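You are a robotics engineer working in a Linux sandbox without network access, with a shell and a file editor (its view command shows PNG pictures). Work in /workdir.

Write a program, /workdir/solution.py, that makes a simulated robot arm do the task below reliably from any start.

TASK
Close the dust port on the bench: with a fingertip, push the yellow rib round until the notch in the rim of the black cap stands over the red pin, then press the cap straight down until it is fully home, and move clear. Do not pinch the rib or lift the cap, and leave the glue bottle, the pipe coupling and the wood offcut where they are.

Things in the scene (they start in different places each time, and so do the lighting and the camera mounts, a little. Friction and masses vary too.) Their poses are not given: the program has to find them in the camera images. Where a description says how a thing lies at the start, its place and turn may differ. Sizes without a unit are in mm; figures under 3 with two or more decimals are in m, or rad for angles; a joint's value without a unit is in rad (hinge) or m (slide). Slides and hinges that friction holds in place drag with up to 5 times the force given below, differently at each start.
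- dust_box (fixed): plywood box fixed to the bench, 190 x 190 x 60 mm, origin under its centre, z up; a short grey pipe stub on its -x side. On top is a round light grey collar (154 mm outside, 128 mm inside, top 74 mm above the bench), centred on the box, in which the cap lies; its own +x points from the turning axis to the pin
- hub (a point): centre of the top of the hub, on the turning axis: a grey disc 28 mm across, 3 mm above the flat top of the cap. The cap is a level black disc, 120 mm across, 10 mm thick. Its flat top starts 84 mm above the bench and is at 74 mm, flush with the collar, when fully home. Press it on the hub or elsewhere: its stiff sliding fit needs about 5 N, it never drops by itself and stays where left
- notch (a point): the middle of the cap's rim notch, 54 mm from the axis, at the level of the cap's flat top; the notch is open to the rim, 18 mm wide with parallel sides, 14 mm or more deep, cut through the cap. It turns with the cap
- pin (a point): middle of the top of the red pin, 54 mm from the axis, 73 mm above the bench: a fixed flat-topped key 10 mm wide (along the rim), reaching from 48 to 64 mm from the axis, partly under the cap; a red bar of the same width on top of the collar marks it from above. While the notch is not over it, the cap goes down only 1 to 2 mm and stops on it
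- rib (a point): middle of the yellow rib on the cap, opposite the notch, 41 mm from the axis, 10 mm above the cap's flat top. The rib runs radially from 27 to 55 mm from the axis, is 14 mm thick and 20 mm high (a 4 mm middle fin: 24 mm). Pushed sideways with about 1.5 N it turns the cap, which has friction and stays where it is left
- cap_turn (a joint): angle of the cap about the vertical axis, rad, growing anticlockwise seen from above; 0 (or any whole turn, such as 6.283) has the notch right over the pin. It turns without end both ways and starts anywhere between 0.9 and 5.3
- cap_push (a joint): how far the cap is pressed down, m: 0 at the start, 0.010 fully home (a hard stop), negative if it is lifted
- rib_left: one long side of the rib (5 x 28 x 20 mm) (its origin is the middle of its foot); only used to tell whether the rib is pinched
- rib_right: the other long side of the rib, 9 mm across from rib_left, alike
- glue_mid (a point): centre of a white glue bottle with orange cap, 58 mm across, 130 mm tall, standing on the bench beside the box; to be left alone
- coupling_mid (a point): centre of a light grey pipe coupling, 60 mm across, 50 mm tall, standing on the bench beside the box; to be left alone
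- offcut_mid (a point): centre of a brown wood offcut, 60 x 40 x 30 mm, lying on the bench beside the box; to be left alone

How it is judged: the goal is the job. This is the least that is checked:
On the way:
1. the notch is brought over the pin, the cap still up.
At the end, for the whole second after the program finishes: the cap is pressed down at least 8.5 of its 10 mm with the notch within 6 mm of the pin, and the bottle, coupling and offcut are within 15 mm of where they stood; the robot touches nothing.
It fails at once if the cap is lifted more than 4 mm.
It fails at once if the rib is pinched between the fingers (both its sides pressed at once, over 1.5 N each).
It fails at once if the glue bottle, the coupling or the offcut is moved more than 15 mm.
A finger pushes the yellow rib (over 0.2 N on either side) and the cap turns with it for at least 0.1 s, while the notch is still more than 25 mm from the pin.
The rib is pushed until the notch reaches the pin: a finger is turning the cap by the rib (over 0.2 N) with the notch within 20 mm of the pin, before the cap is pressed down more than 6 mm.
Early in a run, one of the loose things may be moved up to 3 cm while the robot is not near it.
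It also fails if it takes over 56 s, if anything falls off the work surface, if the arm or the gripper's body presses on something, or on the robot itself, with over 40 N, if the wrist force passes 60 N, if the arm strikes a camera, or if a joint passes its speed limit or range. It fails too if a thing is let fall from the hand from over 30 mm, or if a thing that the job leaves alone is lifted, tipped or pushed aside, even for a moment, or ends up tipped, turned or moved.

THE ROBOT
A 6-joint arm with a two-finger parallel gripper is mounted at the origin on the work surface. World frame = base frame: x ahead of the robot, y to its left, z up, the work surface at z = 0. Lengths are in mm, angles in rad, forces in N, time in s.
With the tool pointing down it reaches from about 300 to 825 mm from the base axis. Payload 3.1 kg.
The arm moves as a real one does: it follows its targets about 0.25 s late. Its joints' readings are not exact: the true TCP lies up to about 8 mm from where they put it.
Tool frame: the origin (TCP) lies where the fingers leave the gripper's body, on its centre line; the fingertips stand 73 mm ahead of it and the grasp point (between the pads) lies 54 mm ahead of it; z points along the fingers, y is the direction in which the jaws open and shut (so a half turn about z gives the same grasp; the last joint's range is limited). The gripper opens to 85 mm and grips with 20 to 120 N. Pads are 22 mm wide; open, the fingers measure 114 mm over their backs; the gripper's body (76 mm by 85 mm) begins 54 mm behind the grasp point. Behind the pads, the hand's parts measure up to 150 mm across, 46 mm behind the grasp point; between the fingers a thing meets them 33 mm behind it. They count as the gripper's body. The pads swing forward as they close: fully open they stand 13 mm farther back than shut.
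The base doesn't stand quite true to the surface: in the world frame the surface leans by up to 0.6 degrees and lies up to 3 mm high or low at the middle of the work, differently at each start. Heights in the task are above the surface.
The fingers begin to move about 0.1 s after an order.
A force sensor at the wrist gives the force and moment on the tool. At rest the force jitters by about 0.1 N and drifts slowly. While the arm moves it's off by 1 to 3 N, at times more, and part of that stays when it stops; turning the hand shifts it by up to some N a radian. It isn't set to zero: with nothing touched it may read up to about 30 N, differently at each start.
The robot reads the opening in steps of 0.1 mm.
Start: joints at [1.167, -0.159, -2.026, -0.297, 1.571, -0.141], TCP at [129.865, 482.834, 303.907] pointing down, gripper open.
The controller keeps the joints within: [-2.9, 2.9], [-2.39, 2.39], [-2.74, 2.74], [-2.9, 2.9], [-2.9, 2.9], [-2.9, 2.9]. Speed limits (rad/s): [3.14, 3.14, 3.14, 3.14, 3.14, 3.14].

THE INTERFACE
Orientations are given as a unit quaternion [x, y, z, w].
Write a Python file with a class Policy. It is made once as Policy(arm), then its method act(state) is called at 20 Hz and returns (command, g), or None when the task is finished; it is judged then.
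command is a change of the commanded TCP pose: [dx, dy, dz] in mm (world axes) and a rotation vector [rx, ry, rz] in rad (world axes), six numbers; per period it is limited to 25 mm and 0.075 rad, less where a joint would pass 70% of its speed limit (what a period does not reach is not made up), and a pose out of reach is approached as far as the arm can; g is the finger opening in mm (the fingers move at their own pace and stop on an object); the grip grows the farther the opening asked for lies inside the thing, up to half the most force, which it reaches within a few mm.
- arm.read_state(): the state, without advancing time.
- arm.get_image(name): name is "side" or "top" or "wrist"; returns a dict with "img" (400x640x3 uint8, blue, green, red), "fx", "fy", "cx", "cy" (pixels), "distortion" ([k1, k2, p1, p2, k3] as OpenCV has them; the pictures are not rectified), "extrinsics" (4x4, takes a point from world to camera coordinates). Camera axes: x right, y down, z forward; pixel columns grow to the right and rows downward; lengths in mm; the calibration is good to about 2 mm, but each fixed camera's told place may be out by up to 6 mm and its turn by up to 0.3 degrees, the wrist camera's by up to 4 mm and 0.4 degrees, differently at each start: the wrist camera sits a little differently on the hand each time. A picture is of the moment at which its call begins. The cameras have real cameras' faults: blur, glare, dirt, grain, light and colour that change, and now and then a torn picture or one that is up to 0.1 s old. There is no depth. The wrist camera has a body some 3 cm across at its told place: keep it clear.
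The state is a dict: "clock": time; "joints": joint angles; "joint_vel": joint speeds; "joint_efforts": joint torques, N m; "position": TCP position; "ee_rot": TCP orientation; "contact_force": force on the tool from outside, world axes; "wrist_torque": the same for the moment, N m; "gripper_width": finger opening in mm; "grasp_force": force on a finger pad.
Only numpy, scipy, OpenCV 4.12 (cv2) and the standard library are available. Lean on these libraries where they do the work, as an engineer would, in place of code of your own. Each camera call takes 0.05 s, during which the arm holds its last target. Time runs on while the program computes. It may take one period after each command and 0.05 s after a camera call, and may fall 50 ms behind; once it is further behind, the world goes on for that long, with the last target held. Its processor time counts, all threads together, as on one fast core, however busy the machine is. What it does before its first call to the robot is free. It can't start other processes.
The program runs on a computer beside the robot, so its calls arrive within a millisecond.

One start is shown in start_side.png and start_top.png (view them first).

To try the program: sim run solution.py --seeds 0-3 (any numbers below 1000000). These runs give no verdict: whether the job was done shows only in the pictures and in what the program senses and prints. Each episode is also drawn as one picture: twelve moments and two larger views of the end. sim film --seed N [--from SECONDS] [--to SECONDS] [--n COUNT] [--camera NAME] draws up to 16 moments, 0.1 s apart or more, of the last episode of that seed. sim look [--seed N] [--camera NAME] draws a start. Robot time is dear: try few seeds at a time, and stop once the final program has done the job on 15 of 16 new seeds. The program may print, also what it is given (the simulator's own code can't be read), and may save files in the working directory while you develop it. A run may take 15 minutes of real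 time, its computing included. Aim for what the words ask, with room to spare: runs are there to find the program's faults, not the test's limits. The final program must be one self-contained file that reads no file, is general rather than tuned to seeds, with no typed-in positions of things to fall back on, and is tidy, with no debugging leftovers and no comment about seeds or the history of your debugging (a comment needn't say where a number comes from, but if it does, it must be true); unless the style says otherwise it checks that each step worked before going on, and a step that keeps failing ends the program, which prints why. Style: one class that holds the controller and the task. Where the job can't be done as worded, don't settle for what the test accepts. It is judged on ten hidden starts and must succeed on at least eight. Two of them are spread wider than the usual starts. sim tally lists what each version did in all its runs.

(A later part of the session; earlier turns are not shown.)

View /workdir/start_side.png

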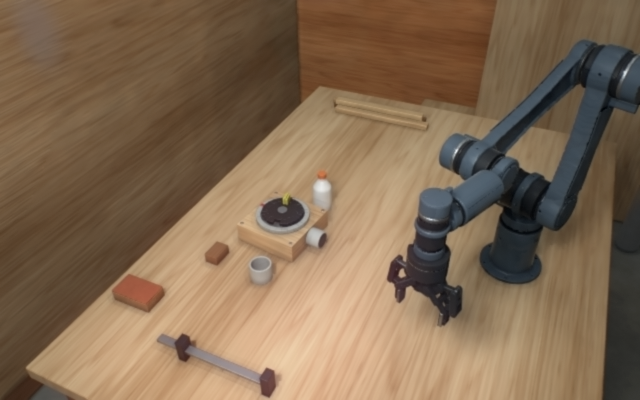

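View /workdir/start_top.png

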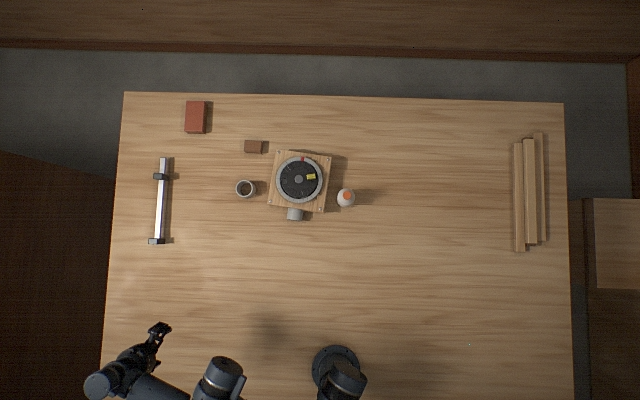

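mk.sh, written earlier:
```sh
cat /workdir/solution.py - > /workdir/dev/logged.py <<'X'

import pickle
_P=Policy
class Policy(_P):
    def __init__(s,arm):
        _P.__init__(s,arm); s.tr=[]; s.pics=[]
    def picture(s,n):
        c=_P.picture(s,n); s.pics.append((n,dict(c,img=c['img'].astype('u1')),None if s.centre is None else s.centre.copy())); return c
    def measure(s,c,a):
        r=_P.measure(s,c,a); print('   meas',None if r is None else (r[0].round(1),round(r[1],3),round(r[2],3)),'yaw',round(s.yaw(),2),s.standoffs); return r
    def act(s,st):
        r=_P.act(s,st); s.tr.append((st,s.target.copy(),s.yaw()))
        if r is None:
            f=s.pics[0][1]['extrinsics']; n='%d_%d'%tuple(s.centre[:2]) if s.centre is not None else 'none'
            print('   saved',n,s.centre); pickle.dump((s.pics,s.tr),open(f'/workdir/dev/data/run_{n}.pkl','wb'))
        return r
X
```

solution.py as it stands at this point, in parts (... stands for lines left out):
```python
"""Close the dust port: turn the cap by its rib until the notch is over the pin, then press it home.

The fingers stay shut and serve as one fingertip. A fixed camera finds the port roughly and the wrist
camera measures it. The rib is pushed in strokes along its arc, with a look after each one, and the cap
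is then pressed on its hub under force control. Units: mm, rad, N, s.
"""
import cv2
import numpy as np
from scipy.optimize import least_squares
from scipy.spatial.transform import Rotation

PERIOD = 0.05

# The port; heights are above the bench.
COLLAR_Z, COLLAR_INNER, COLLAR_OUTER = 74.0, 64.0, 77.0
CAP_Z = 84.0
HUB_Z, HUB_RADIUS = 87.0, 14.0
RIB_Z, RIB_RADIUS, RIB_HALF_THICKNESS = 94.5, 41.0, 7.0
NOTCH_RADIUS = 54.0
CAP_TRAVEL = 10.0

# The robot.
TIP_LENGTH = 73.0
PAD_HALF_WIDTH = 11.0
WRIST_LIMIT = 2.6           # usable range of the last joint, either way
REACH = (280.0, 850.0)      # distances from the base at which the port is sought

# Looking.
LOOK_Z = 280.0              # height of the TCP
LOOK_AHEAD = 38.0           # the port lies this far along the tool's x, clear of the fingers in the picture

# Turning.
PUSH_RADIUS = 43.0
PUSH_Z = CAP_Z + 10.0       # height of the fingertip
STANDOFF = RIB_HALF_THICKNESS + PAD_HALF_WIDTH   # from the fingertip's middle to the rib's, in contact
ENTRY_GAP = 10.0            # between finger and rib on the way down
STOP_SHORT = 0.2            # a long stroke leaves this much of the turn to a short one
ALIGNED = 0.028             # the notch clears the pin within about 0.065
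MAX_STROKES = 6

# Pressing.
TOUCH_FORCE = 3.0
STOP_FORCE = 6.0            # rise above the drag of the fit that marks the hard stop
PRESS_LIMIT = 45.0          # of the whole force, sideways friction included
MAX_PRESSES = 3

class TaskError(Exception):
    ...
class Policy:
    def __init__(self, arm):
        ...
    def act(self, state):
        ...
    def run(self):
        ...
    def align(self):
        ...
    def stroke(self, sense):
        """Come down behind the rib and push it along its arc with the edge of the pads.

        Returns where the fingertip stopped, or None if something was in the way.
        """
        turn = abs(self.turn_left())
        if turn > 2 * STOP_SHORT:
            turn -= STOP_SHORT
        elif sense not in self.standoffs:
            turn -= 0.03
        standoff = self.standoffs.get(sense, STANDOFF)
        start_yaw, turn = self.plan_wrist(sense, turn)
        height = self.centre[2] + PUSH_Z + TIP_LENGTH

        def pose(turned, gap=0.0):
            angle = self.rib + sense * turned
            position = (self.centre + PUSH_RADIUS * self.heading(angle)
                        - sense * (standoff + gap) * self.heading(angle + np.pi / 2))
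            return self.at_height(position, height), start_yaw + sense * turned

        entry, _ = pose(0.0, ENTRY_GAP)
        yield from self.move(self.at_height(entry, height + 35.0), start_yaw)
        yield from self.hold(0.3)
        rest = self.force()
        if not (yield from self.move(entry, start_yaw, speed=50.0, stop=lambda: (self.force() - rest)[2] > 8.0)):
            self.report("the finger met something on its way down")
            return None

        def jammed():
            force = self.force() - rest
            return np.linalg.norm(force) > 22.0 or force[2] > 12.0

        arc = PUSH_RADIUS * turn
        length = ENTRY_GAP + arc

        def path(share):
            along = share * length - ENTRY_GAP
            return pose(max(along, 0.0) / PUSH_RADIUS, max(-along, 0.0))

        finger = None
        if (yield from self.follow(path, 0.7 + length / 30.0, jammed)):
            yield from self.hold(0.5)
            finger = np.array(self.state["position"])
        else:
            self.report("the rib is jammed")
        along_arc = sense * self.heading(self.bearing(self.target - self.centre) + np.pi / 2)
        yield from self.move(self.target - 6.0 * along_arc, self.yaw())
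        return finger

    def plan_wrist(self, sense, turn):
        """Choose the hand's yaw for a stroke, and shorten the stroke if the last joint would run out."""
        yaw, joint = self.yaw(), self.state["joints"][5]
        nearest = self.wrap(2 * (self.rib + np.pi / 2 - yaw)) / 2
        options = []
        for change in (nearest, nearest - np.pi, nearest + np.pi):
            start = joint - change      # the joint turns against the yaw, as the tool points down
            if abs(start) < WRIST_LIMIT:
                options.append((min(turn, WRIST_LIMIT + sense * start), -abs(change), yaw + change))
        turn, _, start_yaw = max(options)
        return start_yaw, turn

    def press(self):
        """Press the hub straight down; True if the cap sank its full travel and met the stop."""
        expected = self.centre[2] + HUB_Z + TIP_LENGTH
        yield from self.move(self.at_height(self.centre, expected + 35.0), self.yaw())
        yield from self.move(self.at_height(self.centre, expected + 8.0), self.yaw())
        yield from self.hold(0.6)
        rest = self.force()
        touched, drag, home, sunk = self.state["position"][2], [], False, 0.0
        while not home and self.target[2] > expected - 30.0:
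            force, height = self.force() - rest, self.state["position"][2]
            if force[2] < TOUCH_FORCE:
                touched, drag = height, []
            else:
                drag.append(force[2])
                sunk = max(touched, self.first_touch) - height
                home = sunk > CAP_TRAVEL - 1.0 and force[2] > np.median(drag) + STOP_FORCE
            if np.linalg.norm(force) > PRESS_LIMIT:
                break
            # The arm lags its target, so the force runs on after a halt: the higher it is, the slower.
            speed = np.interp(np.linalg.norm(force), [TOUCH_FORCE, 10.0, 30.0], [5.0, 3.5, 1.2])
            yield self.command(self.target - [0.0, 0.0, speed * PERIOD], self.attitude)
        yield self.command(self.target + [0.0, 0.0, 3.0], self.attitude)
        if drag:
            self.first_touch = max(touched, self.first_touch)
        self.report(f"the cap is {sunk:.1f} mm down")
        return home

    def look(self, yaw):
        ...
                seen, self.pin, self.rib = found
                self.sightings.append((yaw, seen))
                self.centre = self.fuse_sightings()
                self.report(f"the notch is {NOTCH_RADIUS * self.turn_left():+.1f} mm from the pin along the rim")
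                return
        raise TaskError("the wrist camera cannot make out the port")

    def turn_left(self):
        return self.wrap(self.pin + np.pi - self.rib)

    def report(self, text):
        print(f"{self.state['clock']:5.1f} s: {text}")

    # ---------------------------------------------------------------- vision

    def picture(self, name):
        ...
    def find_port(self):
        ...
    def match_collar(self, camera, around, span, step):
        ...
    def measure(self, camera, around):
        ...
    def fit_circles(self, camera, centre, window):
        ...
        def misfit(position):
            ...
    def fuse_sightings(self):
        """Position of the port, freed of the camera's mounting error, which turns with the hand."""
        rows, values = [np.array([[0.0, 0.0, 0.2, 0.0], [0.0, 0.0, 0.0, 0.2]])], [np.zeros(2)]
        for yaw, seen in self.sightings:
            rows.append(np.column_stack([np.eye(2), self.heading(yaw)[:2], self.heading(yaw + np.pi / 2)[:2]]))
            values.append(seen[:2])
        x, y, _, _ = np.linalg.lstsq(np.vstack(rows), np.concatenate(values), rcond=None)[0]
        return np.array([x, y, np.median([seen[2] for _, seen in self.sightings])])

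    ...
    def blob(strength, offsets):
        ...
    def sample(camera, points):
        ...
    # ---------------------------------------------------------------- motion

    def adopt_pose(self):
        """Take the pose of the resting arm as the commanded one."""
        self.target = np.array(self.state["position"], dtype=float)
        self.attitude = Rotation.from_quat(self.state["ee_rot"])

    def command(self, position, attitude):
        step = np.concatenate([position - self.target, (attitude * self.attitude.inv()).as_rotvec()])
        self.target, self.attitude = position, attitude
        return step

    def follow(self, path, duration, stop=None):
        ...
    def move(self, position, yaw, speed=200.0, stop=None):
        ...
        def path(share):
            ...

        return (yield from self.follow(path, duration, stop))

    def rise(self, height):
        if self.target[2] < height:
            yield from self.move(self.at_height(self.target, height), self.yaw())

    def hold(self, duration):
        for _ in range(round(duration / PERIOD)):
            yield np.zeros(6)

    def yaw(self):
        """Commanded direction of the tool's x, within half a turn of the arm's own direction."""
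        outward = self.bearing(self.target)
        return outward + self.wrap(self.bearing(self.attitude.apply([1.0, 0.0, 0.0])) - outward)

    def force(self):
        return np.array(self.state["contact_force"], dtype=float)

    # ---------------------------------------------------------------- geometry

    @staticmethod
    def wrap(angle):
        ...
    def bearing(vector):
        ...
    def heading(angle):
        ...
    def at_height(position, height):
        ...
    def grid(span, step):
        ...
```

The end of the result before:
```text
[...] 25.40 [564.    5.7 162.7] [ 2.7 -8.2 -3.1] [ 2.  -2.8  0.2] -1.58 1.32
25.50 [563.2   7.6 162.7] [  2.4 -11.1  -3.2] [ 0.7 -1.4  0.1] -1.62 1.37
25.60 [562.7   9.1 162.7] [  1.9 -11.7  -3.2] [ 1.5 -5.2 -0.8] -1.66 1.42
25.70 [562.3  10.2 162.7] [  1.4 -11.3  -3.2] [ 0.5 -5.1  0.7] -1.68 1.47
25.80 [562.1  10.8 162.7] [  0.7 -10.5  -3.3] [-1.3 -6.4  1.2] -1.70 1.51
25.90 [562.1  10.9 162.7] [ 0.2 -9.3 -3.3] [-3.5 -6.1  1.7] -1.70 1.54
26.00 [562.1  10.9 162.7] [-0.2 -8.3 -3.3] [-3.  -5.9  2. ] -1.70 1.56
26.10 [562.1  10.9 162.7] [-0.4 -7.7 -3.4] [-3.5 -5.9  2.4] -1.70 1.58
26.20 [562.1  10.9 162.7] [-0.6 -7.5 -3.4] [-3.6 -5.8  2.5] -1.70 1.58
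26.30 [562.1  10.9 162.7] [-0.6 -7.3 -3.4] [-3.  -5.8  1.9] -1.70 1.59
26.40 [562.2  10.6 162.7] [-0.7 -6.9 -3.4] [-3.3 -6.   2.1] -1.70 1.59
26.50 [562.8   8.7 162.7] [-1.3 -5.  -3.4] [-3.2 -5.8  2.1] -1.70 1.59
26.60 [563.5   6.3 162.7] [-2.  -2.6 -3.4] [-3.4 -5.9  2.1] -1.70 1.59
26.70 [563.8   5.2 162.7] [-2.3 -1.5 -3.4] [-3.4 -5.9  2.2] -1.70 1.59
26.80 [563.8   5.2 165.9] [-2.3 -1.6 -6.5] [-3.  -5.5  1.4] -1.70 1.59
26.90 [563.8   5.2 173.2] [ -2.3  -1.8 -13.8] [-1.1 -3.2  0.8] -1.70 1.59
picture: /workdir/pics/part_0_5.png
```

```bash
cd /workdir; python3 - <<'E'
s=open('solution.py').read()
a=s.index("        def pose(turned, gap=0.0):"); b=s.index("    def plan_wrist")
s=s[:a]+'''        def path(along):
            turned, gap = max(along - ENTRY_GAP, 0.0) / PUSH_RADIUS, max(ENTRY_GAP - along, 0.0)
            angle = self.rib + sense * turned
            position = (self.centre + PUSH_RADIUS * self.heading(angle)
                        - sense * (standoff + gap) * self.heading(angle + np.pi / 2))
            return self.at_height(position, height), start_yaw + sense * turned

        entry, _ = path(0.0)
        yield from self.move(self.at_height(entry, height + 35.0), start_yaw)
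        yield from self.hold(0.3)
        rest = self.force()

        def blocked():
            force = self.force() - rest
            return np.linalg.norm(force) > JAM_FORCE or force[2] > LANDING_FORCE

        if not ((yield from self.move(entry, start_yaw, speed=50.0, stop=blocked))
                and (yield from self.hold(0.3, stop=blocked))):
            self.report("the finger met something on its way down")
            return None
        free = yield from self.push(path, ENTRY_GAP + PUSH_RADIUS * turn, blocked)
        finger = self.position()
        if not free:
            self.report("the rib is jammed")

        # Let go of the rib before rising, or friction could lift the cap.
        backward = -sense * self.heading(self.yaw() - start_yaw + self.rib + np.pi / 2)
        yield from self.move(finger + 8.0 * backward, self.yaw())
        yield from self.hold(1.0, stop=lambda: (self.position() - finger) @ backward > 3.0)
        return finger if free else None

    def push(self, path, length, stop):
        """Track path(0..length) -> (position, yaw) under load; False if stop() cut it short.

        The arm gives way sideways by a millimetre or more per newton, so the error is integrated into the command.
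        """
        end, _ = path(length)
        forward = end - path(length - 1.0)[0]
        forward /= np.linalg.norm(forward)
        recent = deque([path(0.0)[0]], maxlen=round(ARM_LAG / PERIOD))
        along, speed, correction = 0.0, 0.0, np.zeros(3)
        for _ in range(round((length / PUSH_SPEED + 3.5) / PERIOD)):
            if stop():
                return False
            if along >= length and (end - self.position()) @ forward < 0.3:
                break
            correction += TRACKING_GAIN * PERIOD * (recent[0] - self.position())
            correction = np.clip(correction, -MAX_CORRECTION, MAX_CORRECTION)
            speed = min(speed + PUSH_ACCELERATION * PERIOD, PUSH_SPEED,
                        np.sqrt(2 * PUSH_ACCELERATION * (length - along)))
            along = min(along + speed * PERIOD, length)
            position, yaw = path(along)
            recent.append(position)
            yield self.command(position + correction, yaw)
        return True

'''+s[b:]
a=s.index("    def command(self"); b=s.index("    def rise(")
s=s[:a]+'''    def command(self, position, yaw):
        """The step that takes the target to this position and yaw, with the tool pointing down."""
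        attitude = Rotation.from_euler("xz", [np.pi, yaw])
        step = np.concatenate([position - self.target, (attitude * self.attitude.inv()).as_rotvec()])
        self.target, self.attitude = position, attitude
        return step

    def move(self, position, yaw, speed=200.0, stop=None):
        """Smooth straight move; False if stop() cut it short. The yaw may be over half a turn away."""
        start, start_yaw = self.target, self.yaw()
        duration = 0.3 + max(np.linalg.norm(position - start) / speed, abs(yaw - start_yaw) / 0.95)
        count = int(np.ceil(duration / PERIOD))
        for time in np.arange(1, count + 1) / count:
            if stop is not None and stop():
                return False
            share = time * time * (3 - 2 * time)
            yield self.command(start + share * (position - start), start_yaw + share * (yaw - start_yaw))
        return True

'''+s[b:]
s=s.replace('''    def hold(self, duration):
        for _ in range(round(duration / PERIOD)):
            yield np.zeros(6)
''','''    def hold(self, duration, stop=None):
        """Keep the target; False if stop() cut the wait short."""
        for _ in range(round(duration / PERIOD)):
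            if stop is not None and stop():
                return False
            yield np.zeros(6)
        return True
''')
s=s.replace("], self.attitude)","], self.yaw())")
s=s.replace('''    def force(self):''','''    def position(self):
        return np.array(self.state["position"], dtype=float)

    def force(self):''')
s=s.replace('self.target = np.array(self.state["position"], dtype=float)','self.target = self.position()').replace('self.state["position"][2]','self.position()[2]')
s=s.replace('import cv2\n','from collections import deque\n\nimport cv2\n',1)
s=s.replace('''MAX_STROKES = 6
''','''PUSH_SPEED, PUSH_ACCELERATION = 24.0, 30.0
TRACKING_GAIN = 1.6         # 1/s
MAX_CORRECTION = np.array([20.0, 20.0, 4.0])
JAM_FORCE, LANDING_FORCE = 25.0, 12.0
MAX_STROKES = 6
''').replace('''WRIST_LIMIT =''','''ARM_LAG = 0.35
WRIST_LIMIT =''',1)
open('solution.py','w').write(s)
E
sh dev/mk.sh; sim run dev/logged.py --seeds 5-7
cat > dev/tr.py <<'E'
import pickle,numpy as np,sys
np.set_printoptions(precision=1,suppress=True,linewidth=150)
p,tr=pickle.load(open(sys.argv[1],'rb'))
f0=tr[0][0]['contact_force']; c=p[-1][2]
for s,t,y in tr[::int(sys.argv[2])]:
  if s['position'][2]<172: d=s['position']-c; print('%.2f'%s['clock'],'r %.1f a %.3f z %.1f'%(np.hypot(*d[:2]),np.arctan2(d[1],d[0]),d[2]-73),s['position']-t,s['contact_force']-f0)
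E
python3 dev/tr.py dev/data/run_607_24.pkl 4
```

```text
seed 5: ran (34.65 s)
  peaks (forces smoothed over 0.04 s; joint_speed as a share of its limit): {'wrist_N': 23.96, 'joint_speed': 0.33}
  printed:
       meas (array([609. ,  21.9,  -4.4]), np.float64(-0.128), np.float64(-0.212)) yaw 0.03 {}
      4.5 s: the notch is -165.1 mm from the pin along the rim
       meas (array([604.7,  22.5,  -4.2]), np.float64(-0.126), np.float64(-3.023)) yaw -1.5 {}
     17.4 s: the notch is -13.2 mm from the pin along the rim
       meas (array([604.3,  23. ,  -4.2]), np.float64(-0.128), np.float64(3.032)) yaw -1.7 {np.float64(-1.0): np.float64(18.87633225568518)}
     25.0 s: the notch is -1.0 mm from the pin along the rim
     32.1 s: the cap is 10.2 mm down
     32.1 s: the port is closed
       saved 607_24 [607.13836056  24.39901879  -4.21793322]
seed 6: ran (31.5 s)
  peaks (forces smoothed over 0.04 s; joint_speed as a share of its limit): {'wrist_N': 23.88, 'joint_speed': 0.22}
  printed:
       meas (array([ 585.8, -118.4,    3.1]), np.float64(-0.586), np.float64(-1.927)) yaw -0.21 {}
      4.9 s: the notch is -97.2 mm from the pin along the rim
       meas (array([ 586.3, -114.4,    3.1]), np.float64(-0.585), np.float64(2.756)) yaw -1.96 {}
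     14.2 s: the notch is -10.8 mm from the pin along the rim
       meas (array([ 586.9, -114.1,    3.1]), np.float64(-0.586), np.float64(2.583)) yaw -2.16 {np.float64(-1.0): np.float64(20.08285973945412)}
     21.1 s: the notch is -1.5 mm from the pin along the rim
     29.1 s: the cap is 10.2 mm down
     29.1 s: the port is closed
       saved 587_-116 [ 587.73533185 -116.589614      3.10152934]
seed 7: ran (33.05 s)
  peaks (forces smoothed over 0.04 s; joint_speed as a share of its limit): {'wrist_N': 25.55, 'joint_speed': 0.37}
  printed:
       meas (array([482.1, 133. ,   0.8]), np.float64(-0.716), np.float64(-0.234)) yaw 0.25 {}
      3.6 s: the notch is +143.6 mm from the pin along the rim
       meas (array([482.6, 132.4,   0.7]), np.float64(-0.718), np.float64(2.278)) yaw 0.65 {}
     16.0 s: the notch is +7.8 mm from the pin along the rim
       meas (array([482.9, 132.2,   0.8]), np.float64(-0.717), np.float64(2.409)) yaw 0.85 {np.float64(1.0): np.float64(19.538510607255976)}
     23.2 s: the notch is +0.8 mm from the pin along the rim
     30.6 s: the cap is 10.2 mm down
     30.6 s: the port is closed
       saved 483_133 [483.49274225 133.67767087   0.77019481]
seed 5 drawn, picture: /workdir/pics/film_11_5.png
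seed 6 drawn, picture: /workdir/pics/film_11_6.png
seed 7 drawn, picture: /workdir/pics/film_11_7.png
3 run
7.50 r 52.5 a 0.306 z 99.9 [ 0.2 -0.1  6. ] [ 1.  -0.2  0.1]
7.70 r 52.4 a 0.307 z 95.5 [ 0.1 -0.   1.6] [ 0.1 -0.4 -0. ]
7.90 r 52.4 a 0.307 z 94.4 [0.2 0.4 0.6] [0.3 0.1 0.1]
8.10 r 52.2 a 0.308 z 94.0 [0.5 2.  0.3] [0.1 0.  0.1]
8.30 r 51.9 a 0.310 z 93.4 [ 0.6  4.9 -0.3] [0.2 0.1 0.3]
8.50 r 50.7 a 0.274 z 92.5 [ 0.8  7.1 -1.6] [-0.   0.2  0.1]
8.70 r 48.9 a 0.183 z 91.2 [-0.5  7.1 -3.7] [ 1.  -0.4 -0.3]
8.90 r 48.5 a 0.126 z 91.6 [-0.7  9.4 -4. ] [ 2.8  4.8 -3. ]
9.10 r 48.3 a 0.025 z 92.0 [-0.1  9.8 -4.3] [ 0.8  4.4 -4.2]
9.30 r 48.8 a -0.081 z 93.4 [ 1.2 10.  -3.3] [ 0.9  4.5 -3.4]
9.50 r 48.8 a -0.193 z 93.7 [ 1.9  9.6 -3. ] [ 2.7  3.6 -4.3]
9.70 r 48.8 a -0.307 z 94.0 [ 2.6  9.1 -2.8] [ 4.   4.1 -3.3]
9.90 r 48.9 a -0.421 z 93.9 [ 3.1  8.3 -2.8] [ 4.4  4.  -3.5]
10.10 r 49.0 a -0.529 z 93.8 [ 3.6  7.6 -2.9] [ 4.2  3.3 -3. ]
10.30 r 49.1 a -0.633 z 93.8 [ 4.2  7.1 -3. ] [ 4.   3.1 -4.8]
10.50 r 49.2 a -0.735 z 93.8 [ 4.8  6.5 -3.1] [ 4.3  3.3 -3.8]
10.70 r 49.3 a -0.838 z 93.9 [ 5.4  5.9 -3. ] [ 3.8  2.3 -3.9]
10.90 r 49.5 a -0.939 z 94.2 [ 6.1  5.1 -2.5] [ 3.8  2.2 -3.6]
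11.10 r 49.6 a -1.042 z 94.4 [ 6.6  4.2 -2.3] [ 5.2  2.3 -3.8]
11.30 r 49.6 a -1.146 z 94.4 [ 7.   3.2 -2.1] [ 4.7  2.3 -4. ]
11.50 r 49.5 a -1.250 z 94.4 [ 7.3  2.2 -1.9] [ 5.1  1.8 -3.9]
11.70 r 49.5 a -1.355 z 94.4 [ 7.5  1.1 -1.8] [ 5.4  0.3 -2.7]
11.90 r 49.4 a -1.459 z 94.4 [ 7.6 -0.  -1.6] [ 5.4 -1.4 -3.5]
12.10 r 49.4 a -1.564 z 94.4 [ 7.6 -1.2 -1.5] [ 5.9 -0.6 -2.9]
12.30 r 49.4 a -1.668 z 94.4 [ 7.5 -2.6 -1.3] [ 4.7 -0.5 -3. ]
12.50 r 49.4 a -1.772 z 94.4 [ 7.3 -4.1 -1.2] [ 5.5 -1.4 -3. ]
12.70 r 49.8 a -1.871 z 94.5 [ 7.1 -6.2 -0.9] [ 5.9 -0.8 -3.2]
12.90 r 50.3 a -1.965 z 94.7 [ 6.8 -8.9 -0.5] [ 5.1 -1.5 -3.4]
13.10 r 50.5 a -2.060 z 94.6 [  6.4 -11.5  -0.3] [ 5.5 -0.7 -2.8]
13.30 r 52.3 a -2.133 z 95.0 [  5.8 -16.6   0.3] [ 5.3 -1.2 -1.6]
13.50 r 52.1 a -2.226 z 94.9 [  4.7 -19.5   0.6] [ 0.7 -6.3  2.3]
13.70 r 50.5 a -2.336 z 94.4 [  3.1 -19.3   0.3] [-1.1 -7.2  1.9]
13.90 r 48.7 a -2.442 z 93.9 [  1.8 -17.3  -0.1] [-1.6 -6.6  2.3]
14.10 r 47.4 a -2.522 z 93.6 [  0.7 -14.7  -0.5] [-3.1 -6.3  2.4]
14.30 r 46.7 a -2.567 z 93.5 [  0.3 -13.3  -0.7] [-2.5 -6.5  2.3]
14.50 r 46.4 a -2.590 z 93.5 [  0.  -12.6  -0.8] [-3.5 -6.9  2.5]
14.70 r 46.2 a -2.602 z 93.6 [ -0.1 -11.4  -0.8] [-3.7 -6.7  2.2]
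14.90 r 46.2 a -2.606 z 93.6 [-0.4 -0.2 -0.3] [-3.4 -6.7  1.9]
15.10 r 47.0 a -2.574 z 93.6 [-0.5  6.5  0.1] [ 0.6 -0.3  0.1]
15.30 r 48.8 a -2.511 z 93.8 [-0.3  3.  -6.3] [ 0.2 -1.1 -0.7]
15.50 r 50.6 a -2.487 z 96.1 [ -1.    0.9 -19.6] [ 0.2 -1.1 -0.4]
19.45 r 51.9 a -2.424 z 102.7 [ 0.2 -0.3  8.4] [ 0.3 -0.7  0.7]
19.65 r 51.9 a -2.425 z 96.1 [ 0.1 -0.3  2.1] [ 0.6 -0.2 -0.3]
19.85 r 51.9 a -2.424 z 93.9 [ 0.2 -0.4 -0.2] [ 0.6 -0.6  0.1]
20.05 r 51.9 a -2.424 z 93.3 [ 0.4 -1.6 -0.8] [ 0.4 -0.8  0.2]
20.25 r 52.0 a -2.427 z 93.1 [ 0.5 -3.9 -1.3] [ 0.5 -0.8  0.2]
20.45 r 51.7 a -2.442 z 92.8 [ 0.6 -6.9 -2. ] [ 0.5 -0.8  0.1]
20.65 r 49.4 a -2.512 z 92.3 [ 1.4 -7.2 -2.9] [ 0.5 -1.5 -0.3]
20.85 r 47.5 a -2.601 z 92.2 [ 2.4 -6.3 -3.6] [ 1.5 -0.5 -0.7]
21.05 r 49.3 a -2.600 z 93.4 [  1.9 -10.7  -2.8] [ 0.3 -1.1  0.9]
21.25 r 49.4 a -2.642 z 93.9 [  1.3 -12.5  -2.4] [ 0.8 -5.2  0.6]
21.45 r 48.9 a -2.708 z 93.9 [  0.5 -11.7  -2.4] [-3.6 -6.5  0.9]
21.65 r 48.2 a -2.763 z 93.9 [  0.1 -10.5  -2.5] [-4.2 -6.1  1.2]
21.85 r 47.7 a -2.803 z 93.9 [ 0.  -9.6 -2.5] [-4.5 -5.8  1.4]
22.05 r 47.3 a -2.830 z 93.9 [-0.  -8.7 -2.5] [-4.5 -5.7  1.2]
22.25 r 47.0 a -2.847 z 93.9 [-0.  -8.1 -2.6] [-4.7 -5.5  1.2]
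22.45 r 47.0 a -2.852 z 93.9 [ 0.5  0.1 -1.3] [-5.  -5.4  1.2]
22.65 r 47.6 a -2.835 z 93.4 [ 0.7  7.1 -0.5] [ 0.7 -1.3  0.4]
22.85 r 49.1 a -2.780 z 92.6 [ 0.1  4.1 -2.1] [ 0.2 -0.8  0.1]
23.05 r 50.2 a -2.722 z 93.8 [  0.2   1.  -14.7] [ 0.6 -0.8 -0.5]
23.25 r 52.5 a -2.727 z 99.8 [ -2.1   0.3 -19.2] [-0.9 -0.7 -0.6]
26.40 r 0.1 a -0.761 z 100.3 [ 0.1 -0.1  5.3] [ 0.3 -1.  -0.1]
26.60 r 0.3 a -0.981 z 96.5 [ 0.2 -0.3  1.4] [ 0.6 -0.7 -0.2]
26.80 r 0.3 a -1.094 z 95.6 [ 0.2 -0.3  0.5] [ 0.2 -0.9 -0. ]
27.00 r 0.3 a -1.165 z 95.2 [ 0.1 -0.3  1.2] [ 0.5 -0.8  0.2]
27.20 r 0.3 a -1.272 z 94.5 [ 0.1 -0.3  1.5] [ 0.4 -0.7  0.3]
27.40 r 0.3 a -1.322 z 93.6 [ 0.1 -0.3  1.5] [ 0.5 -0.9 -0.1]
27.60 r 0.3 a -1.310 z 92.6 [ 0.1 -0.3  1.5] [ 0.4 -1.   0.2]
27.80 r 0.3 a -1.321 z 91.6 [ 0.1 -0.3  1.5] [ 0.3 -0.9  0.1]
28.00 r 0.3 a -1.321 z 90.6 [ 0.1 -0.3  1.5] [ 0.6 -0.9  0.3]
28.20 r 0.3 a -1.334 z 89.6 [ 0.1 -0.3  1.5] [ 0.5 -0.7  0.1]
28.40 r 0.3 a -1.267 z 88.6 [ 0.1 -0.3  1.6] [ 0.1 -0.8  1.3]
28.60 r 0.4 a -0.736 z 88.5 [ 0.3 -0.3  2.3] [-6.6 -0.5  8.1]
28.80 r 0.7 a -0.437 z 88.3 [ 0.6 -0.3  2.7] [-7.8 -0.5  9.3]
29.00 r 0.7 a -0.404 z 87.7 [ 0.7 -0.3  2.8] [-6.5 -0.4  9.4]
29.20 r 0.7 a -0.410 z 87.0 [ 0.7 -0.3  2.8] [-6.3 -0.6  9.5]
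29.40 r 0.7 a -0.397 z 86.4 [ 0.7 -0.3  2.8] [-6.3 -0.6  9.5]
29.60 r 0.7 a -0.388 z 85.7 [ 0.7 -0.3  2.8] [-6.3 -0.5  9.7]
29.80 r 0.7 a -0.391 z 85.0 [ 0.7 -0.3  2.8] [-6.8 -0.3  9.4]
30.00 r 0.7 a -0.386 z 84.4 [ 0.7 -0.3  2.8] [-6.3 -0.3  9.8]
30.20 r 0.7 a -0.382 z 83.7 [ 0.7 -0.3  2.8] [-6.5 -0.2  9.6]
30.40 r 0.7 a -0.373 z 83.1 [ 0.7 -0.3  2.8] [-6.5 -0.   9.4]
30.60 r 0.7 a -0.385 z 82.4 [ 0.7 -0.3  2.8] [-6.3 -0.   9.9]
30.80 r 0.7 a -0.366 z 81.7 [ 0.7 -0.3  2.7] [-6.4 -0.1  9.8]
31.00 r 0.7 a -0.364 z 81.1 [ 0.7 -0.3  2.7] [-6.5 -0.2  9.6]
31.20 r 0.7 a -0.367 z 80.4 [ 0.7 -0.3  2.7] [-6.4 -0.3  9.4]
31.40 r 0.7 a -0.357 z 79.7 [ 0.6 -0.3  2.7] [-6.3 -0.1  9.4]
31.60 r 0.7 a -0.356 z 79.1 [ 0.6 -0.3  2.7] [-6.6 -0.2  9.5]
31.80 r 0.7 a -0.333 z 78.5 [ 0.7 -0.3  2.8] [-7.5 -0.1 10.4]
32.00 r 0.8 a -0.295 z 78.4 [ 0.7 -0.3  3.3] [-12.1  -0.   15.4]
32.20 r 0.8 a -0.277 z 78.4 [ 0.8 -0.3 -3.7] [-15.2  -0.   18.3]
32.40 r 0.4 a -0.701 z 78.6 [  0.3  -0.3 -29. ] [ 3.8 -0.3  3.6]
32.60 r 2.3 a -3.088 z 91.3 [ -2.3  -0.2 -50.4] [ 1.1 -0.6  0.1]
```

```bash
cd /workdir; sed -i 's/^PUSH_RADIUS = 43.0/PUSH_RADIUS = 42.0/' solution.py; cat > dev/v.py <<'E'
import sys,pickle,glob,numpy as np,cv2
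sys.path.insert(0,'/workdir')
from solution import *
np.set_printoptions(precision=2,suppress=True)
class D(Policy):
    def blob(s,a,b):
        r=Policy.blob(a,b); s.info+=[np.linalg.norm(r[0]),r[1]]; return r
    def fit_circles(s,*a):
        r=Policy.fit_circles(s,*a); s.info=[r[1]]; return r
p=D(None); rng=np.random.default_rng(0); ims=[]
for f in sorted(glob.glob('dev/data/run_*.pkl')):
    pics,_=pickle.load(open(f,'rb'))
    for n,c,ar in pics:
        c=dict(c,img=c['img'].astype('f4'))
        if n!='wrist': print(f,n,p.match_collar(c,np.array([500.,0,0]),600,3)); continue
        r=p.measure(c,ar); info=np.array(p.info); out=[]
        yy,xx=np.mgrid[:400,:640]; I=c['img']
        g=lambda s:np.exp(-((xx-rng.uniform(220,420))**2+(yy-rng.uniform(50,250))**2)/(2*s*s))[...,None]
        for J in (cv2.GaussianBlur(I,(0,0),2.5),I*.35+rng.normal(0,3,I.shape),np.clip(I*3,0,255),np.clip(I+90*g(70),0,255),I*(1-.7*g(40)),I*[.6,1,1.3]):
            q=p.measure(dict(c,img=J.astype('f4')),ar+[12,-12,0])
            out.append(np.nan if q is None or r is None else 54*p.wrap(q[1]-q[2]-r[1]+r[2]))
        print('  ',info,np.array(out))
    ims.append(cv2.resize(pics[-1][1]['img'][:320,140:500],None,fx=.9,fy=.9))
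while len(ims)%4: ims.append(ims[0]*0)
cv2.imwrite('m.png',np.vstack([np.hstack(ims[i:i+4]) for i in range(0,len(ims),4)]))
E
python3 dev/v.py
```

View /workdir/m.png

View /workdir/pics/film_11_6.png

```text
dev/data/run_470_39.pkl top (np.float32(0.8472084), array([473.,  30.,   0.]))
   [  0.99  70.52 105.25  41.49 475.  ] [-0.04  0.03  0.03  0.02  0.18  0.  ]
   [  0.98  70.5  104.75  42.15 503.25] [0.05 0.02 0.14 0.02 0.08 0.  ]
   [  0.98  70.48 106.25  42.11 501.  ] [ 0.01  0.07  0.06 -0.01 -0.27  0.  ]
dev/data/run_483_133.pkl top (np.float32(0.8295863), array([488., 126.,   0.]))
   [  0.99  70.49 103.75  41.31 454.  ] [-0.04 -0.07 -0.25 -0.03 -0.    0.  ]
   [  1.    70.5  105.5   41.75 496.5 ] [ 0.02  0.08 -0.76  0.04  0.06  0.  ]
   [  0.99  70.49 103.5   41.87 492.  ] [ 0.07 -0.1  -0.27 -0.01  0.18  0.  ]
dev/data/run_508_-50.pkl top (np.float32(0.8453333), array([512., -54.,   0.]))
   [  0.99  70.51 104.5   41.2  441.  ] [-0.06 -0.07  0.93 -0.02  0.1   0.  ]
   [  0.99  70.41 106.25  42.29 470.5 ] [ 0.1   0.15   nan -0.01  0.59  0.  ]
   [  0.99  70.47 106.5   42.21 481.75] [ 0.06  0.07 -2.07 -0.08 -0.04  0.  ]
dev/data/run_587_-116.pkl top (np.float32(0.8106227), array([ 590., -126.,    0.]))
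   [  0.94  70.54 102.25  42.34 470.25] [ 0.09 -0.16   nan -0.05  0.01  0.  ]
   [  1.    70.49 103.75  42.06 465.75] [-0.1  -0.07   nan -0.05 -0.06  0.  ]
   [  0.99  70.44 106.    42.16 461.75] [-0.1  -0.04   nan -0.02  0.01  0.  ]
dev/data/run_607_24.pkl top (np.float32(0.8719376), array([608.,  18.,   0.]))
   [  0.98  70.47 104.    41.57 457.  ] [-0.04  0.01 -0.01  0.03 -0.24  0.  ]
   [  0.97  70.47 104.75  42.26 476.25] [-0.13 -0.06  0.   -0.06  0.02  0.  ]
   [  0.97  70.45 106.5   42.19 480.25] [-0.12  0.06 -0.01 -0.04 -0.04  0.  ]
dev/data/run_657_105.pkl top (np.float32(0.8368959), array([659.,  99.,   0.]))
   [  0.93  70.55 103.75  42.16 484.75] [-0.02 -0.04   nan -0.14  0.05  0.  ]
   [  0.93  70.5  104.75  41.83 487.75] [0.16 0.22  nan 0.09 0.08 0.  ]
   [  0.9   70.46 106.5   41.66 492.25] [0.26 0.01  nan 0.17 0.14 0.  ]
```

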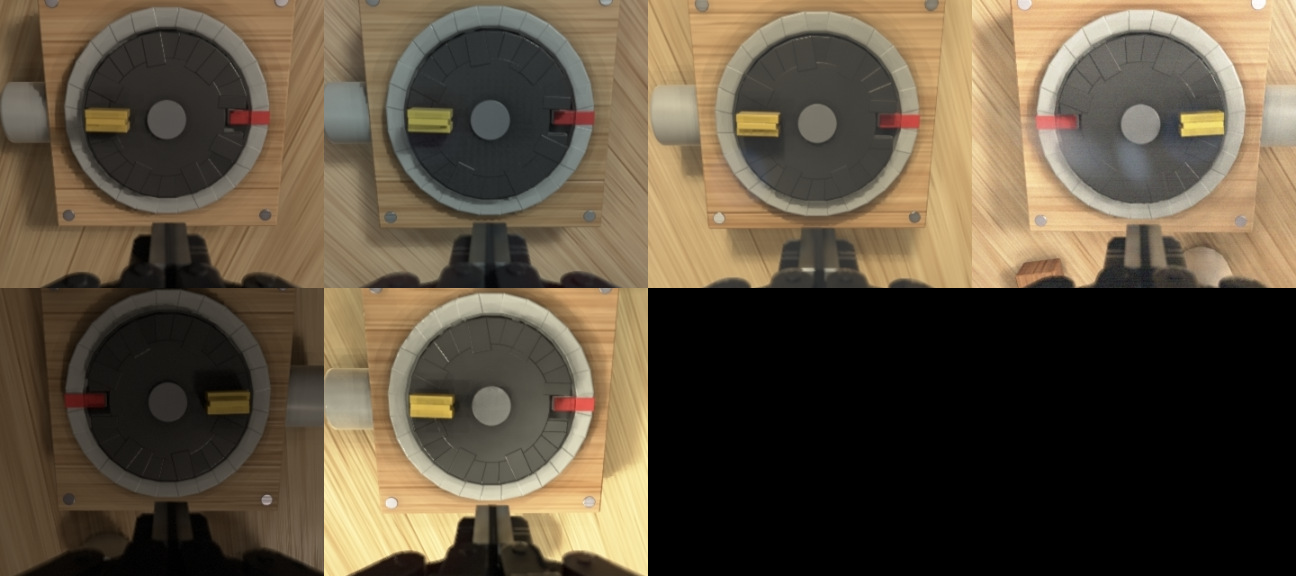

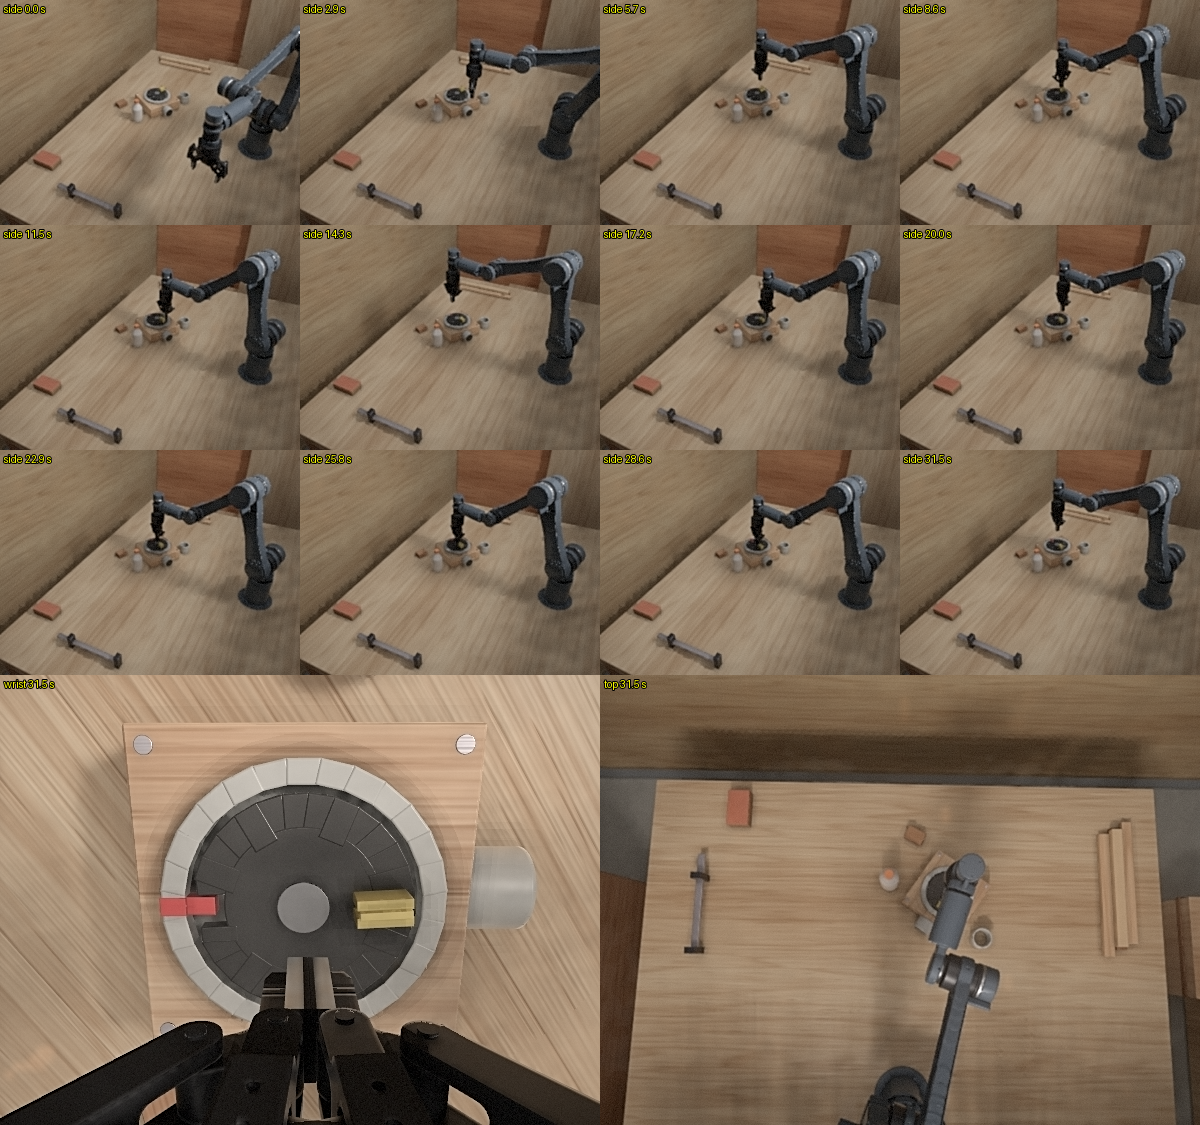

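```bash
cd /workdir; cat solution.py - > dev/fault.py <<'E'

_P=Policy
class Policy(_P):
    bias=0.0; n=0
    def turn_left(s):
        return s.wrap(_P.turn_left(s)+s.bias)
    def stroke(s,sense):
        if s.n==0: s.bias=0.33*sense     # first stroke overshoots
        s.n+=1
        r=yield from _P.stroke(s,sense)
        if s.n==1: s.bias=-_P.turn_left(s)*0; s.fake=True
        return r
    def look(s,y):
        yield from _P.look(s,y)
        if getattr(s,'fake',False): s.fake=False; s.bias=-_P.turn_left(s)   # believe it is aligned
    def press(s):
        s.bias=0.0
        return (yield from _P.press(s))
E
sim run dev/fault.py --seeds 8-9
```

```text
seed 8: ran (50.0 s)
  peaks (forces smoothed over 0.04 s; joint_speed as a share of its limit): {'wrist_N': 45.28, 'joint_speed': 0.33}
  printed:
      4.5 s: the notch is +149.6 mm from the pin along the rim
     16.9 s: the notch is -6.5 mm from the pin along the rim
     24.4 s: the cap is 3.7 mm down
     26.4 s: the notch is -6.2 mm from the pin along the rim
     34.0 s: the notch is -3.2 mm from the pin along the rim
     41.2 s: the notch is -0.3 mm from the pin along the rim
     47.5 s: the cap is 10.0 mm down
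     47.5 s: the port is closed
seed 9: ran (24.6 s)
  peaks (forces smoothed over 0.04 s; joint_speed as a share of its limit): {'wrist_N': 25.75, 'joint_speed': 0.2}
  printed:
      4.2 s: the notch is +121.9 mm from the pin along the rim
     14.6 s: the notch is -1.3 mm from the pin along the rim
     22.1 s: the cap is 10.2 mm down
     22.1 s: the port is closed
seed 8 drawn, picture: /workdir/pics/film_13_8.png
seed 9 drawn, picture: /workdir/pics/film_13_9.png
2 run
```

```bash
cd /workdir; python3 - <<'E'
s=open('solution.py').read()
s=s.replace("""        elif sense not in self.standoffs:
            turn -= 0.03
""","""        elif sense not in self.standoffs:
            turn -= ALIGNED     # the contact on this side is not measured yet, so err on the short side
""")
s=s.replace("ARM_LAG = 0.35\n","ARM_LAG = 0.35              # by which the moving arm trails its target, friction included\n")
s=s.replace('''        rows, values = [np.array([[0.0, 0.0, 0.2''','''        # Unknowns: the port's x and y, and the error along the tool's two level axes, weakly drawn to zero.
        rows, values = [np.array([[0.0, 0.0, 0.2''')
s=s.replace('''    def turn_left(self):
''','''    def turn_left(self):
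        """The shorter turn of the cap, anticlockwise positive, that brings the notch over the pin."""
''').replace("turn_left","turn_needed")
open('solution.py','w').write(s)
E
sed -n 1,245p solution.py; sim run solution.py --seeds 100-103
```

```text
"""Close the dust port: turn the cap by its rib until the notch is over the pin, then press it home.

The fingers stay shut and serve as one fingertip. A fixed camera finds the port roughly and the wrist
camera measures it. The rib is pushed in strokes along its arc, with a look after each one, and the cap
is then pressed on its hub under force control. Units: mm, rad, N, s.
"""
from collections import deque

import cv2
import numpy as np
from scipy.optimize import least_squares
from scipy.spatial.transform import Rotation

PERIOD = 0.05

# The port; heights are above the bench.
COLLAR_Z, COLLAR_INNER, COLLAR_OUTER = 74.0, 64.0, 77.0
CAP_Z = 84.0
HUB_Z, HUB_RADIUS = 87.0, 14.0
RIB_Z, RIB_RADIUS, RIB_HALF_THICKNESS = 94.5, 41.0, 7.0
NOTCH_RADIUS = 54.0
CAP_TRAVEL = 10.0

# The robot.
TIP_LENGTH = 73.0
PAD_HALF_WIDTH = 11.0
ARM_LAG = 0.35              # by which the moving arm trails its target, friction included
WRIST_LIMIT = 2.6           # usable range of the last joint, either way
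REACH = (280.0, 850.0)      # distances from the base at which the port is sought

# Looking.
LOOK_Z = 280.0              # height of the TCP
LOOK_AHEAD = 38.0           # the port lies this far along the tool's x, clear of the fingers in the picture

# Turning.
PUSH_RADIUS = 42.0
PUSH_Z = CAP_Z + 10.0       # height of the fingertip
STANDOFF = RIB_HALF_THICKNESS + PAD_HALF_WIDTH   # from the fingertip's middle to the rib's, in contact
ENTRY_GAP = 10.0            # between finger and rib on the way down
STOP_SHORT = 0.2            # a long stroke leaves this much of the turn to a short one
ALIGNED = 0.028             # the notch clears the pin within about 0.065
PUSH_SPEED, PUSH_ACCELERATION = 24.0, 30.0
TRACKING_GAIN = 1.6         # 1/s
MAX_CORRECTION = np.array([20.0, 20.0, 4.0])
JAM_FORCE, LANDING_FORCE = 25.0, 12.0
MAX_STROKES = 6

# Pressing.
TOUCH_FORCE = 3.0
STOP_FORCE = 6.0            # rise above the drag of the fit that marks the hard stop
PRESS_LIMIT = 45.0          # of the whole force, sideways friction included
MAX_PRESSES = 3


class TaskError(Exception):
    """A step failed for good."""


class Policy:
    def __init__(self, arm):
        self.arm = arm
        self.state = None
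        self.target = None          # commanded TCP position
        self.attitude = None        # commanded TCP orientation
        self.sightings = []         # (hand yaw, apparent position of the port) of every look
        self.centre = None          # turning axis; its z is the height of the bench
        self.rib = self.pin = None  # directions from the axis
        self.standoffs = {}         # measured STANDOFF for each sense of turning
        self.first_touch = -np.inf  # TCP height at which an earlier press met the hub
        self.steps = self.run()

    def act(self, state):
        self.state = state
        command = next(self.steps, None)
        return None if command is None else (command, 0.0)

    # ---------------------------------------------------------------- task

    def run(self):
        self.adopt_pose()
        try:
            self.centre = self.find_port()
            yield from self.look(self.yaw() + self.wrap(self.bearing(self.centre) - self.bearing(self.target)))
            for _ in range(MAX_PRESSES):
                yield from self.align()
                if (yield from self.press()):
                    self.report("the port is closed")
                    break
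                yield from self.look(self.yaw())
            else:
                raise TaskError("the cap will not go home")
        except TaskError as error:
            self.report(f"giving up: {error}")
        yield from self.rise(LOOK_Z - 40.0)
        yield from self.hold(0.4)

    def align(self):
        """Push the rib and look again until the notch is over the pin."""
        for _ in range(MAX_STROKES):
            if abs(self.turn_needed()) < ALIGNED:
                return
            sense = np.sign(self.turn_needed())
            finger = yield from self.stroke(sense)
            yield from self.look(self.yaw())
            if finger is not None:
                measured = sense * (self.centre - finger) @ self.heading(self.rib + np.pi / 2)
                self.standoffs[sense] = np.clip(measured, STANDOFF - 7.0, STANDOFF + 7.0)
        if abs(self.turn_needed()) >= ALIGNED:
            raise TaskError("the notch will not come over the pin")

    def stroke(self, sense):
        """Come down behind the rib and push it along its arc with the edge of the pads.

        Returns where the fingertip stopped, or None if something was in the way.
        """
        turn = abs(self.turn_needed())
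        if turn > 2 * STOP_SHORT:
            turn -= STOP_SHORT
        elif sense not in self.standoffs:
            turn -= ALIGNED     # the contact on this side is not measured yet, so err on the short side
        standoff = self.standoffs.get(sense, STANDOFF)
        start_yaw, turn = self.plan_wrist(sense, turn)
        height = self.centre[2] + PUSH_Z + TIP_LENGTH

        def path(along):
            turned, gap = max(along - ENTRY_GAP, 0.0) / PUSH_RADIUS, max(ENTRY_GAP - along, 0.0)
            angle = self.rib + sense * turned
            position = (self.centre + PUSH_RADIUS * self.heading(angle)
                        - sense * (standoff + gap) * self.heading(angle + np.pi / 2))
            return self.at_height(position, height), start_yaw + sense * turned

        entry, _ = path(0.0)
        yield from self.move(self.at_height(entry, height + 35.0), start_yaw)
        yield from self.hold(0.3)
        rest = self.force()

        def blocked():
            force = self.force() - rest
            return np.linalg.norm(force) > JAM_FORCE or force[2] > LANDING_FORCE

        if not ((yield from self.move(entry, start_yaw, speed=50.0, stop=blocked))
                and (yield from self.hold(0.3, stop=blocked))):
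            self.report("the finger met something on its way down")
            return None
        free = yield from self.push(path, ENTRY_GAP + PUSH_RADIUS * turn, blocked)
        finger = self.position()
        if not free:
            self.report("the rib is jammed")

        # Let go of the rib before rising, or friction could lift the cap.
        backward = -sense * self.heading(self.yaw() - start_yaw + self.rib + np.pi / 2)
        yield from self.move(finger + 8.0 * backward, self.yaw())
        yield from self.hold(1.0, stop=lambda: (self.position() - finger) @ backward > 3.0)
        return finger if free else None

    def push(self, path, length, stop):
        """Track path(0..length) -> (position, yaw) under load; False if stop() cut it short.

        The arm gives way sideways by a millimetre or more per newton, so the error is integrated into the command.
        """
        end, _ = path(length)
        forward = end - path(length - 1.0)[0]
        forward /= np.linalg.norm(forward)
        recent = deque([path(0.0)[0]], maxlen=round(ARM_LAG / PERIOD))
        along, speed, correction = 0.0, 0.0, np.zeros(3)
        for _ in range(round((length / PUSH_SPEED + 3.5) / PERIOD)):
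            if stop():
                return False
            if along >= length and (end - self.position()) @ forward < 0.3:
                break
            correction += TRACKING_GAIN * PERIOD * (recent[0] - self.position())
            correction = np.clip(correction, -MAX_CORRECTION, MAX_CORRECTION)
            speed = min(speed + PUSH_ACCELERATION * PERIOD, PUSH_SPEED,
                        np.sqrt(2 * PUSH_ACCELERATION * (length - along)))
            along = min(along + speed * PERIOD, length)
            position, yaw = path(along)
            recent.append(position)
            yield self.command(position + correction, yaw)
        return True

    def plan_wrist(self, sense, turn):
        """Choose the hand's yaw for a stroke, and shorten the stroke if the last joint would run out."""
        yaw, joint = self.yaw(), self.state["joints"][5]
        nearest = self.wrap(2 * (self.rib + np.pi / 2 - yaw)) / 2
        options = []
        for change in (nearest, nearest - np.pi, nearest + np.pi):
            start = joint - change      # the joint turns against the yaw, as the tool points down
            if abs(start) < WRIST_LIMIT:
                options.append((min(turn, WRIST_LIMIT + sense * start), -abs(change), yaw + change))
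        turn, _, start_yaw = max(options)
        return start_yaw, turn

    def press(self):
        """Press the hub straight down; True if the cap sank its full travel and met the stop."""
        expected = self.centre[2] + HUB_Z + TIP_LENGTH
        yield from self.move(self.at_height(self.centre, expected + 35.0), self.yaw())
        yield from self.move(self.at_height(self.centre, expected + 8.0), self.yaw())
        yield from self.hold(0.6)
        rest = self.force()
        touched, drag, home, sunk = self.position()[2], [], False, 0.0
        while not home and self.target[2] > expected - 30.0:
            force, height = self.force() - rest, self.position()[2]
            if force[2] < TOUCH_FORCE:
                touched, drag = height, []
            else:
                drag.append(force[2])
                sunk = max(touched, self.first_touch) - height
                home = sunk > CAP_TRAVEL - 1.0 and force[2] > np.median(drag) + STOP_FORCE
            if np.linalg.norm(force) > PRESS_LIMIT:
                break
            # The arm lags its target, so the force runs on after a halt: the higher it is, the slower.
            speed = np.interp(np.linalg.norm(force), [TOUCH_FORCE, 10.0, 30.0], [5.0, 3.5, 1.2])
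            yield self.command(self.target - [0.0, 0.0, speed * PERIOD], self.yaw())
        yield self.command(self.target + [0.0, 0.0, 3.0], self.yaw())
        if drag:
            self.first_touch = max(touched, self.first_touch)
        self.report(f"the cap is {sunk:.1f} mm down")
        return home

    def look(self, yaw):
        """Go above the port and measure its axis, pin and rib with the wrist camera."""
        yield from self.rise(self.centre[2] + CAP_Z + 35.0 + TIP_LENGTH)
        for shift in (0.0, 0.0, 15.0, -15.0):
            place = self.centre - LOOK_AHEAD * self.heading(yaw) + shift * self.heading(yaw + np.pi / 2)
            yield from self.move(self.at_height(place, LOOK_Z + abs(shift)), yaw)
            yield from self.hold(0.55)
            found = self.measure(self.picture("wrist"), self.centre)
            yield from self.hold(PERIOD)
            self.adopt_pose()
            if found is not None:
                seen, self.pin, self.rib = found
                self.sightings.append((yaw, seen))
                self.centre = self.fuse_sightings()
                self.report(f"the notch is {NOTCH_RADIUS * self.turn_needed():+.1f} mm from the pin along the rim")
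                return
        raise TaskError("the wrist camera cannot make out the port")

    def turn_needed(self):
        """The shorter turn of the cap, anticlockwise positive, that brings the notch over the pin."""
        return self.wrap(self.pin + np.pi - self.rib)

    def report(self, text):
        print(f"{self.state['clock']:5.1f} s: {text}")

    # ---------------------------------------------------------------- vision
seed 100: ran (32.8 s)
  peaks (forces smoothed over 0.04 s; joint_speed as a share of its limit): {'wrist_N': 24.85, 'joint_speed': 0.32}
  printed:
      4.0 s: the notch is -167.5 mm from the pin along the rim
     16.0 s: the notch is -9.2 mm from the pin along the rim
     22.9 s: the notch is -0.7 mm from the pin along the rim
     30.3 s: the cap is 10.2 mm down
     30.3 s: the port is closed
seed 101: ran (39.35 s)
  peaks (forces smoothed over 0.04 s; joint_speed as a share of its limit): {'wrist_N': 23.64, 'joint_speed': 0.29}
  printed:
      4.8 s: the notch is -131.8 mm from the pin along the rim
     15.3 s: the notch is -8.9 mm from the pin along the rim
     22.4 s: the notch is -2.5 mm from the pin along the rim
     29.2 s: the notch is -0.4 mm from the pin along the rim
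     36.9 s: the cap is 10.2 mm down
     36.9 s: the port is closed
seed 102: ran (33.35 s)
  peaks (forces smoothed over 0.04 s; joint_speed as a share of its limit): {'wrist_N': 24.43, 'joint_speed': 0.36}
  printed:
      4.3 s: the notch is +150.8 mm from the pin along the rim
     16.8 s: the notch is +10.1 mm from the pin along the rim
     24.2 s: the notch is +0.4 mm from the pin along the rim
     30.9 s: the cap is 10.2 mm down
     30.9 s: the port is closed
seed 103: ran (29.45 s)
  peaks (forces smoothed over 0.04 s; joint_speed as a share of its limit): {'wrist_N': 25.19, 'joint_speed': 0.25}
  printed:
      4.4 s: the notch is +70.5 mm from the pin along the rim
     12.9 s: the notch is +5.7 mm from the pin along the rim
     19.9 s: the notch is +0.8 mm from the pin along the rim
     26.9 s: the cap is 10.2 mm down
     26.9 s: the port is closed
seed 100 drawn, picture: /workdir/pics/film_17_100.png
seed 101 drawn, picture: /workdir/pics/film_17_101.png
seed 102 drawn, picture: /workdir/pics/film_17_102.png
seed 103 drawn, picture: /workdir/pics/film_17_103.png
4 run
```

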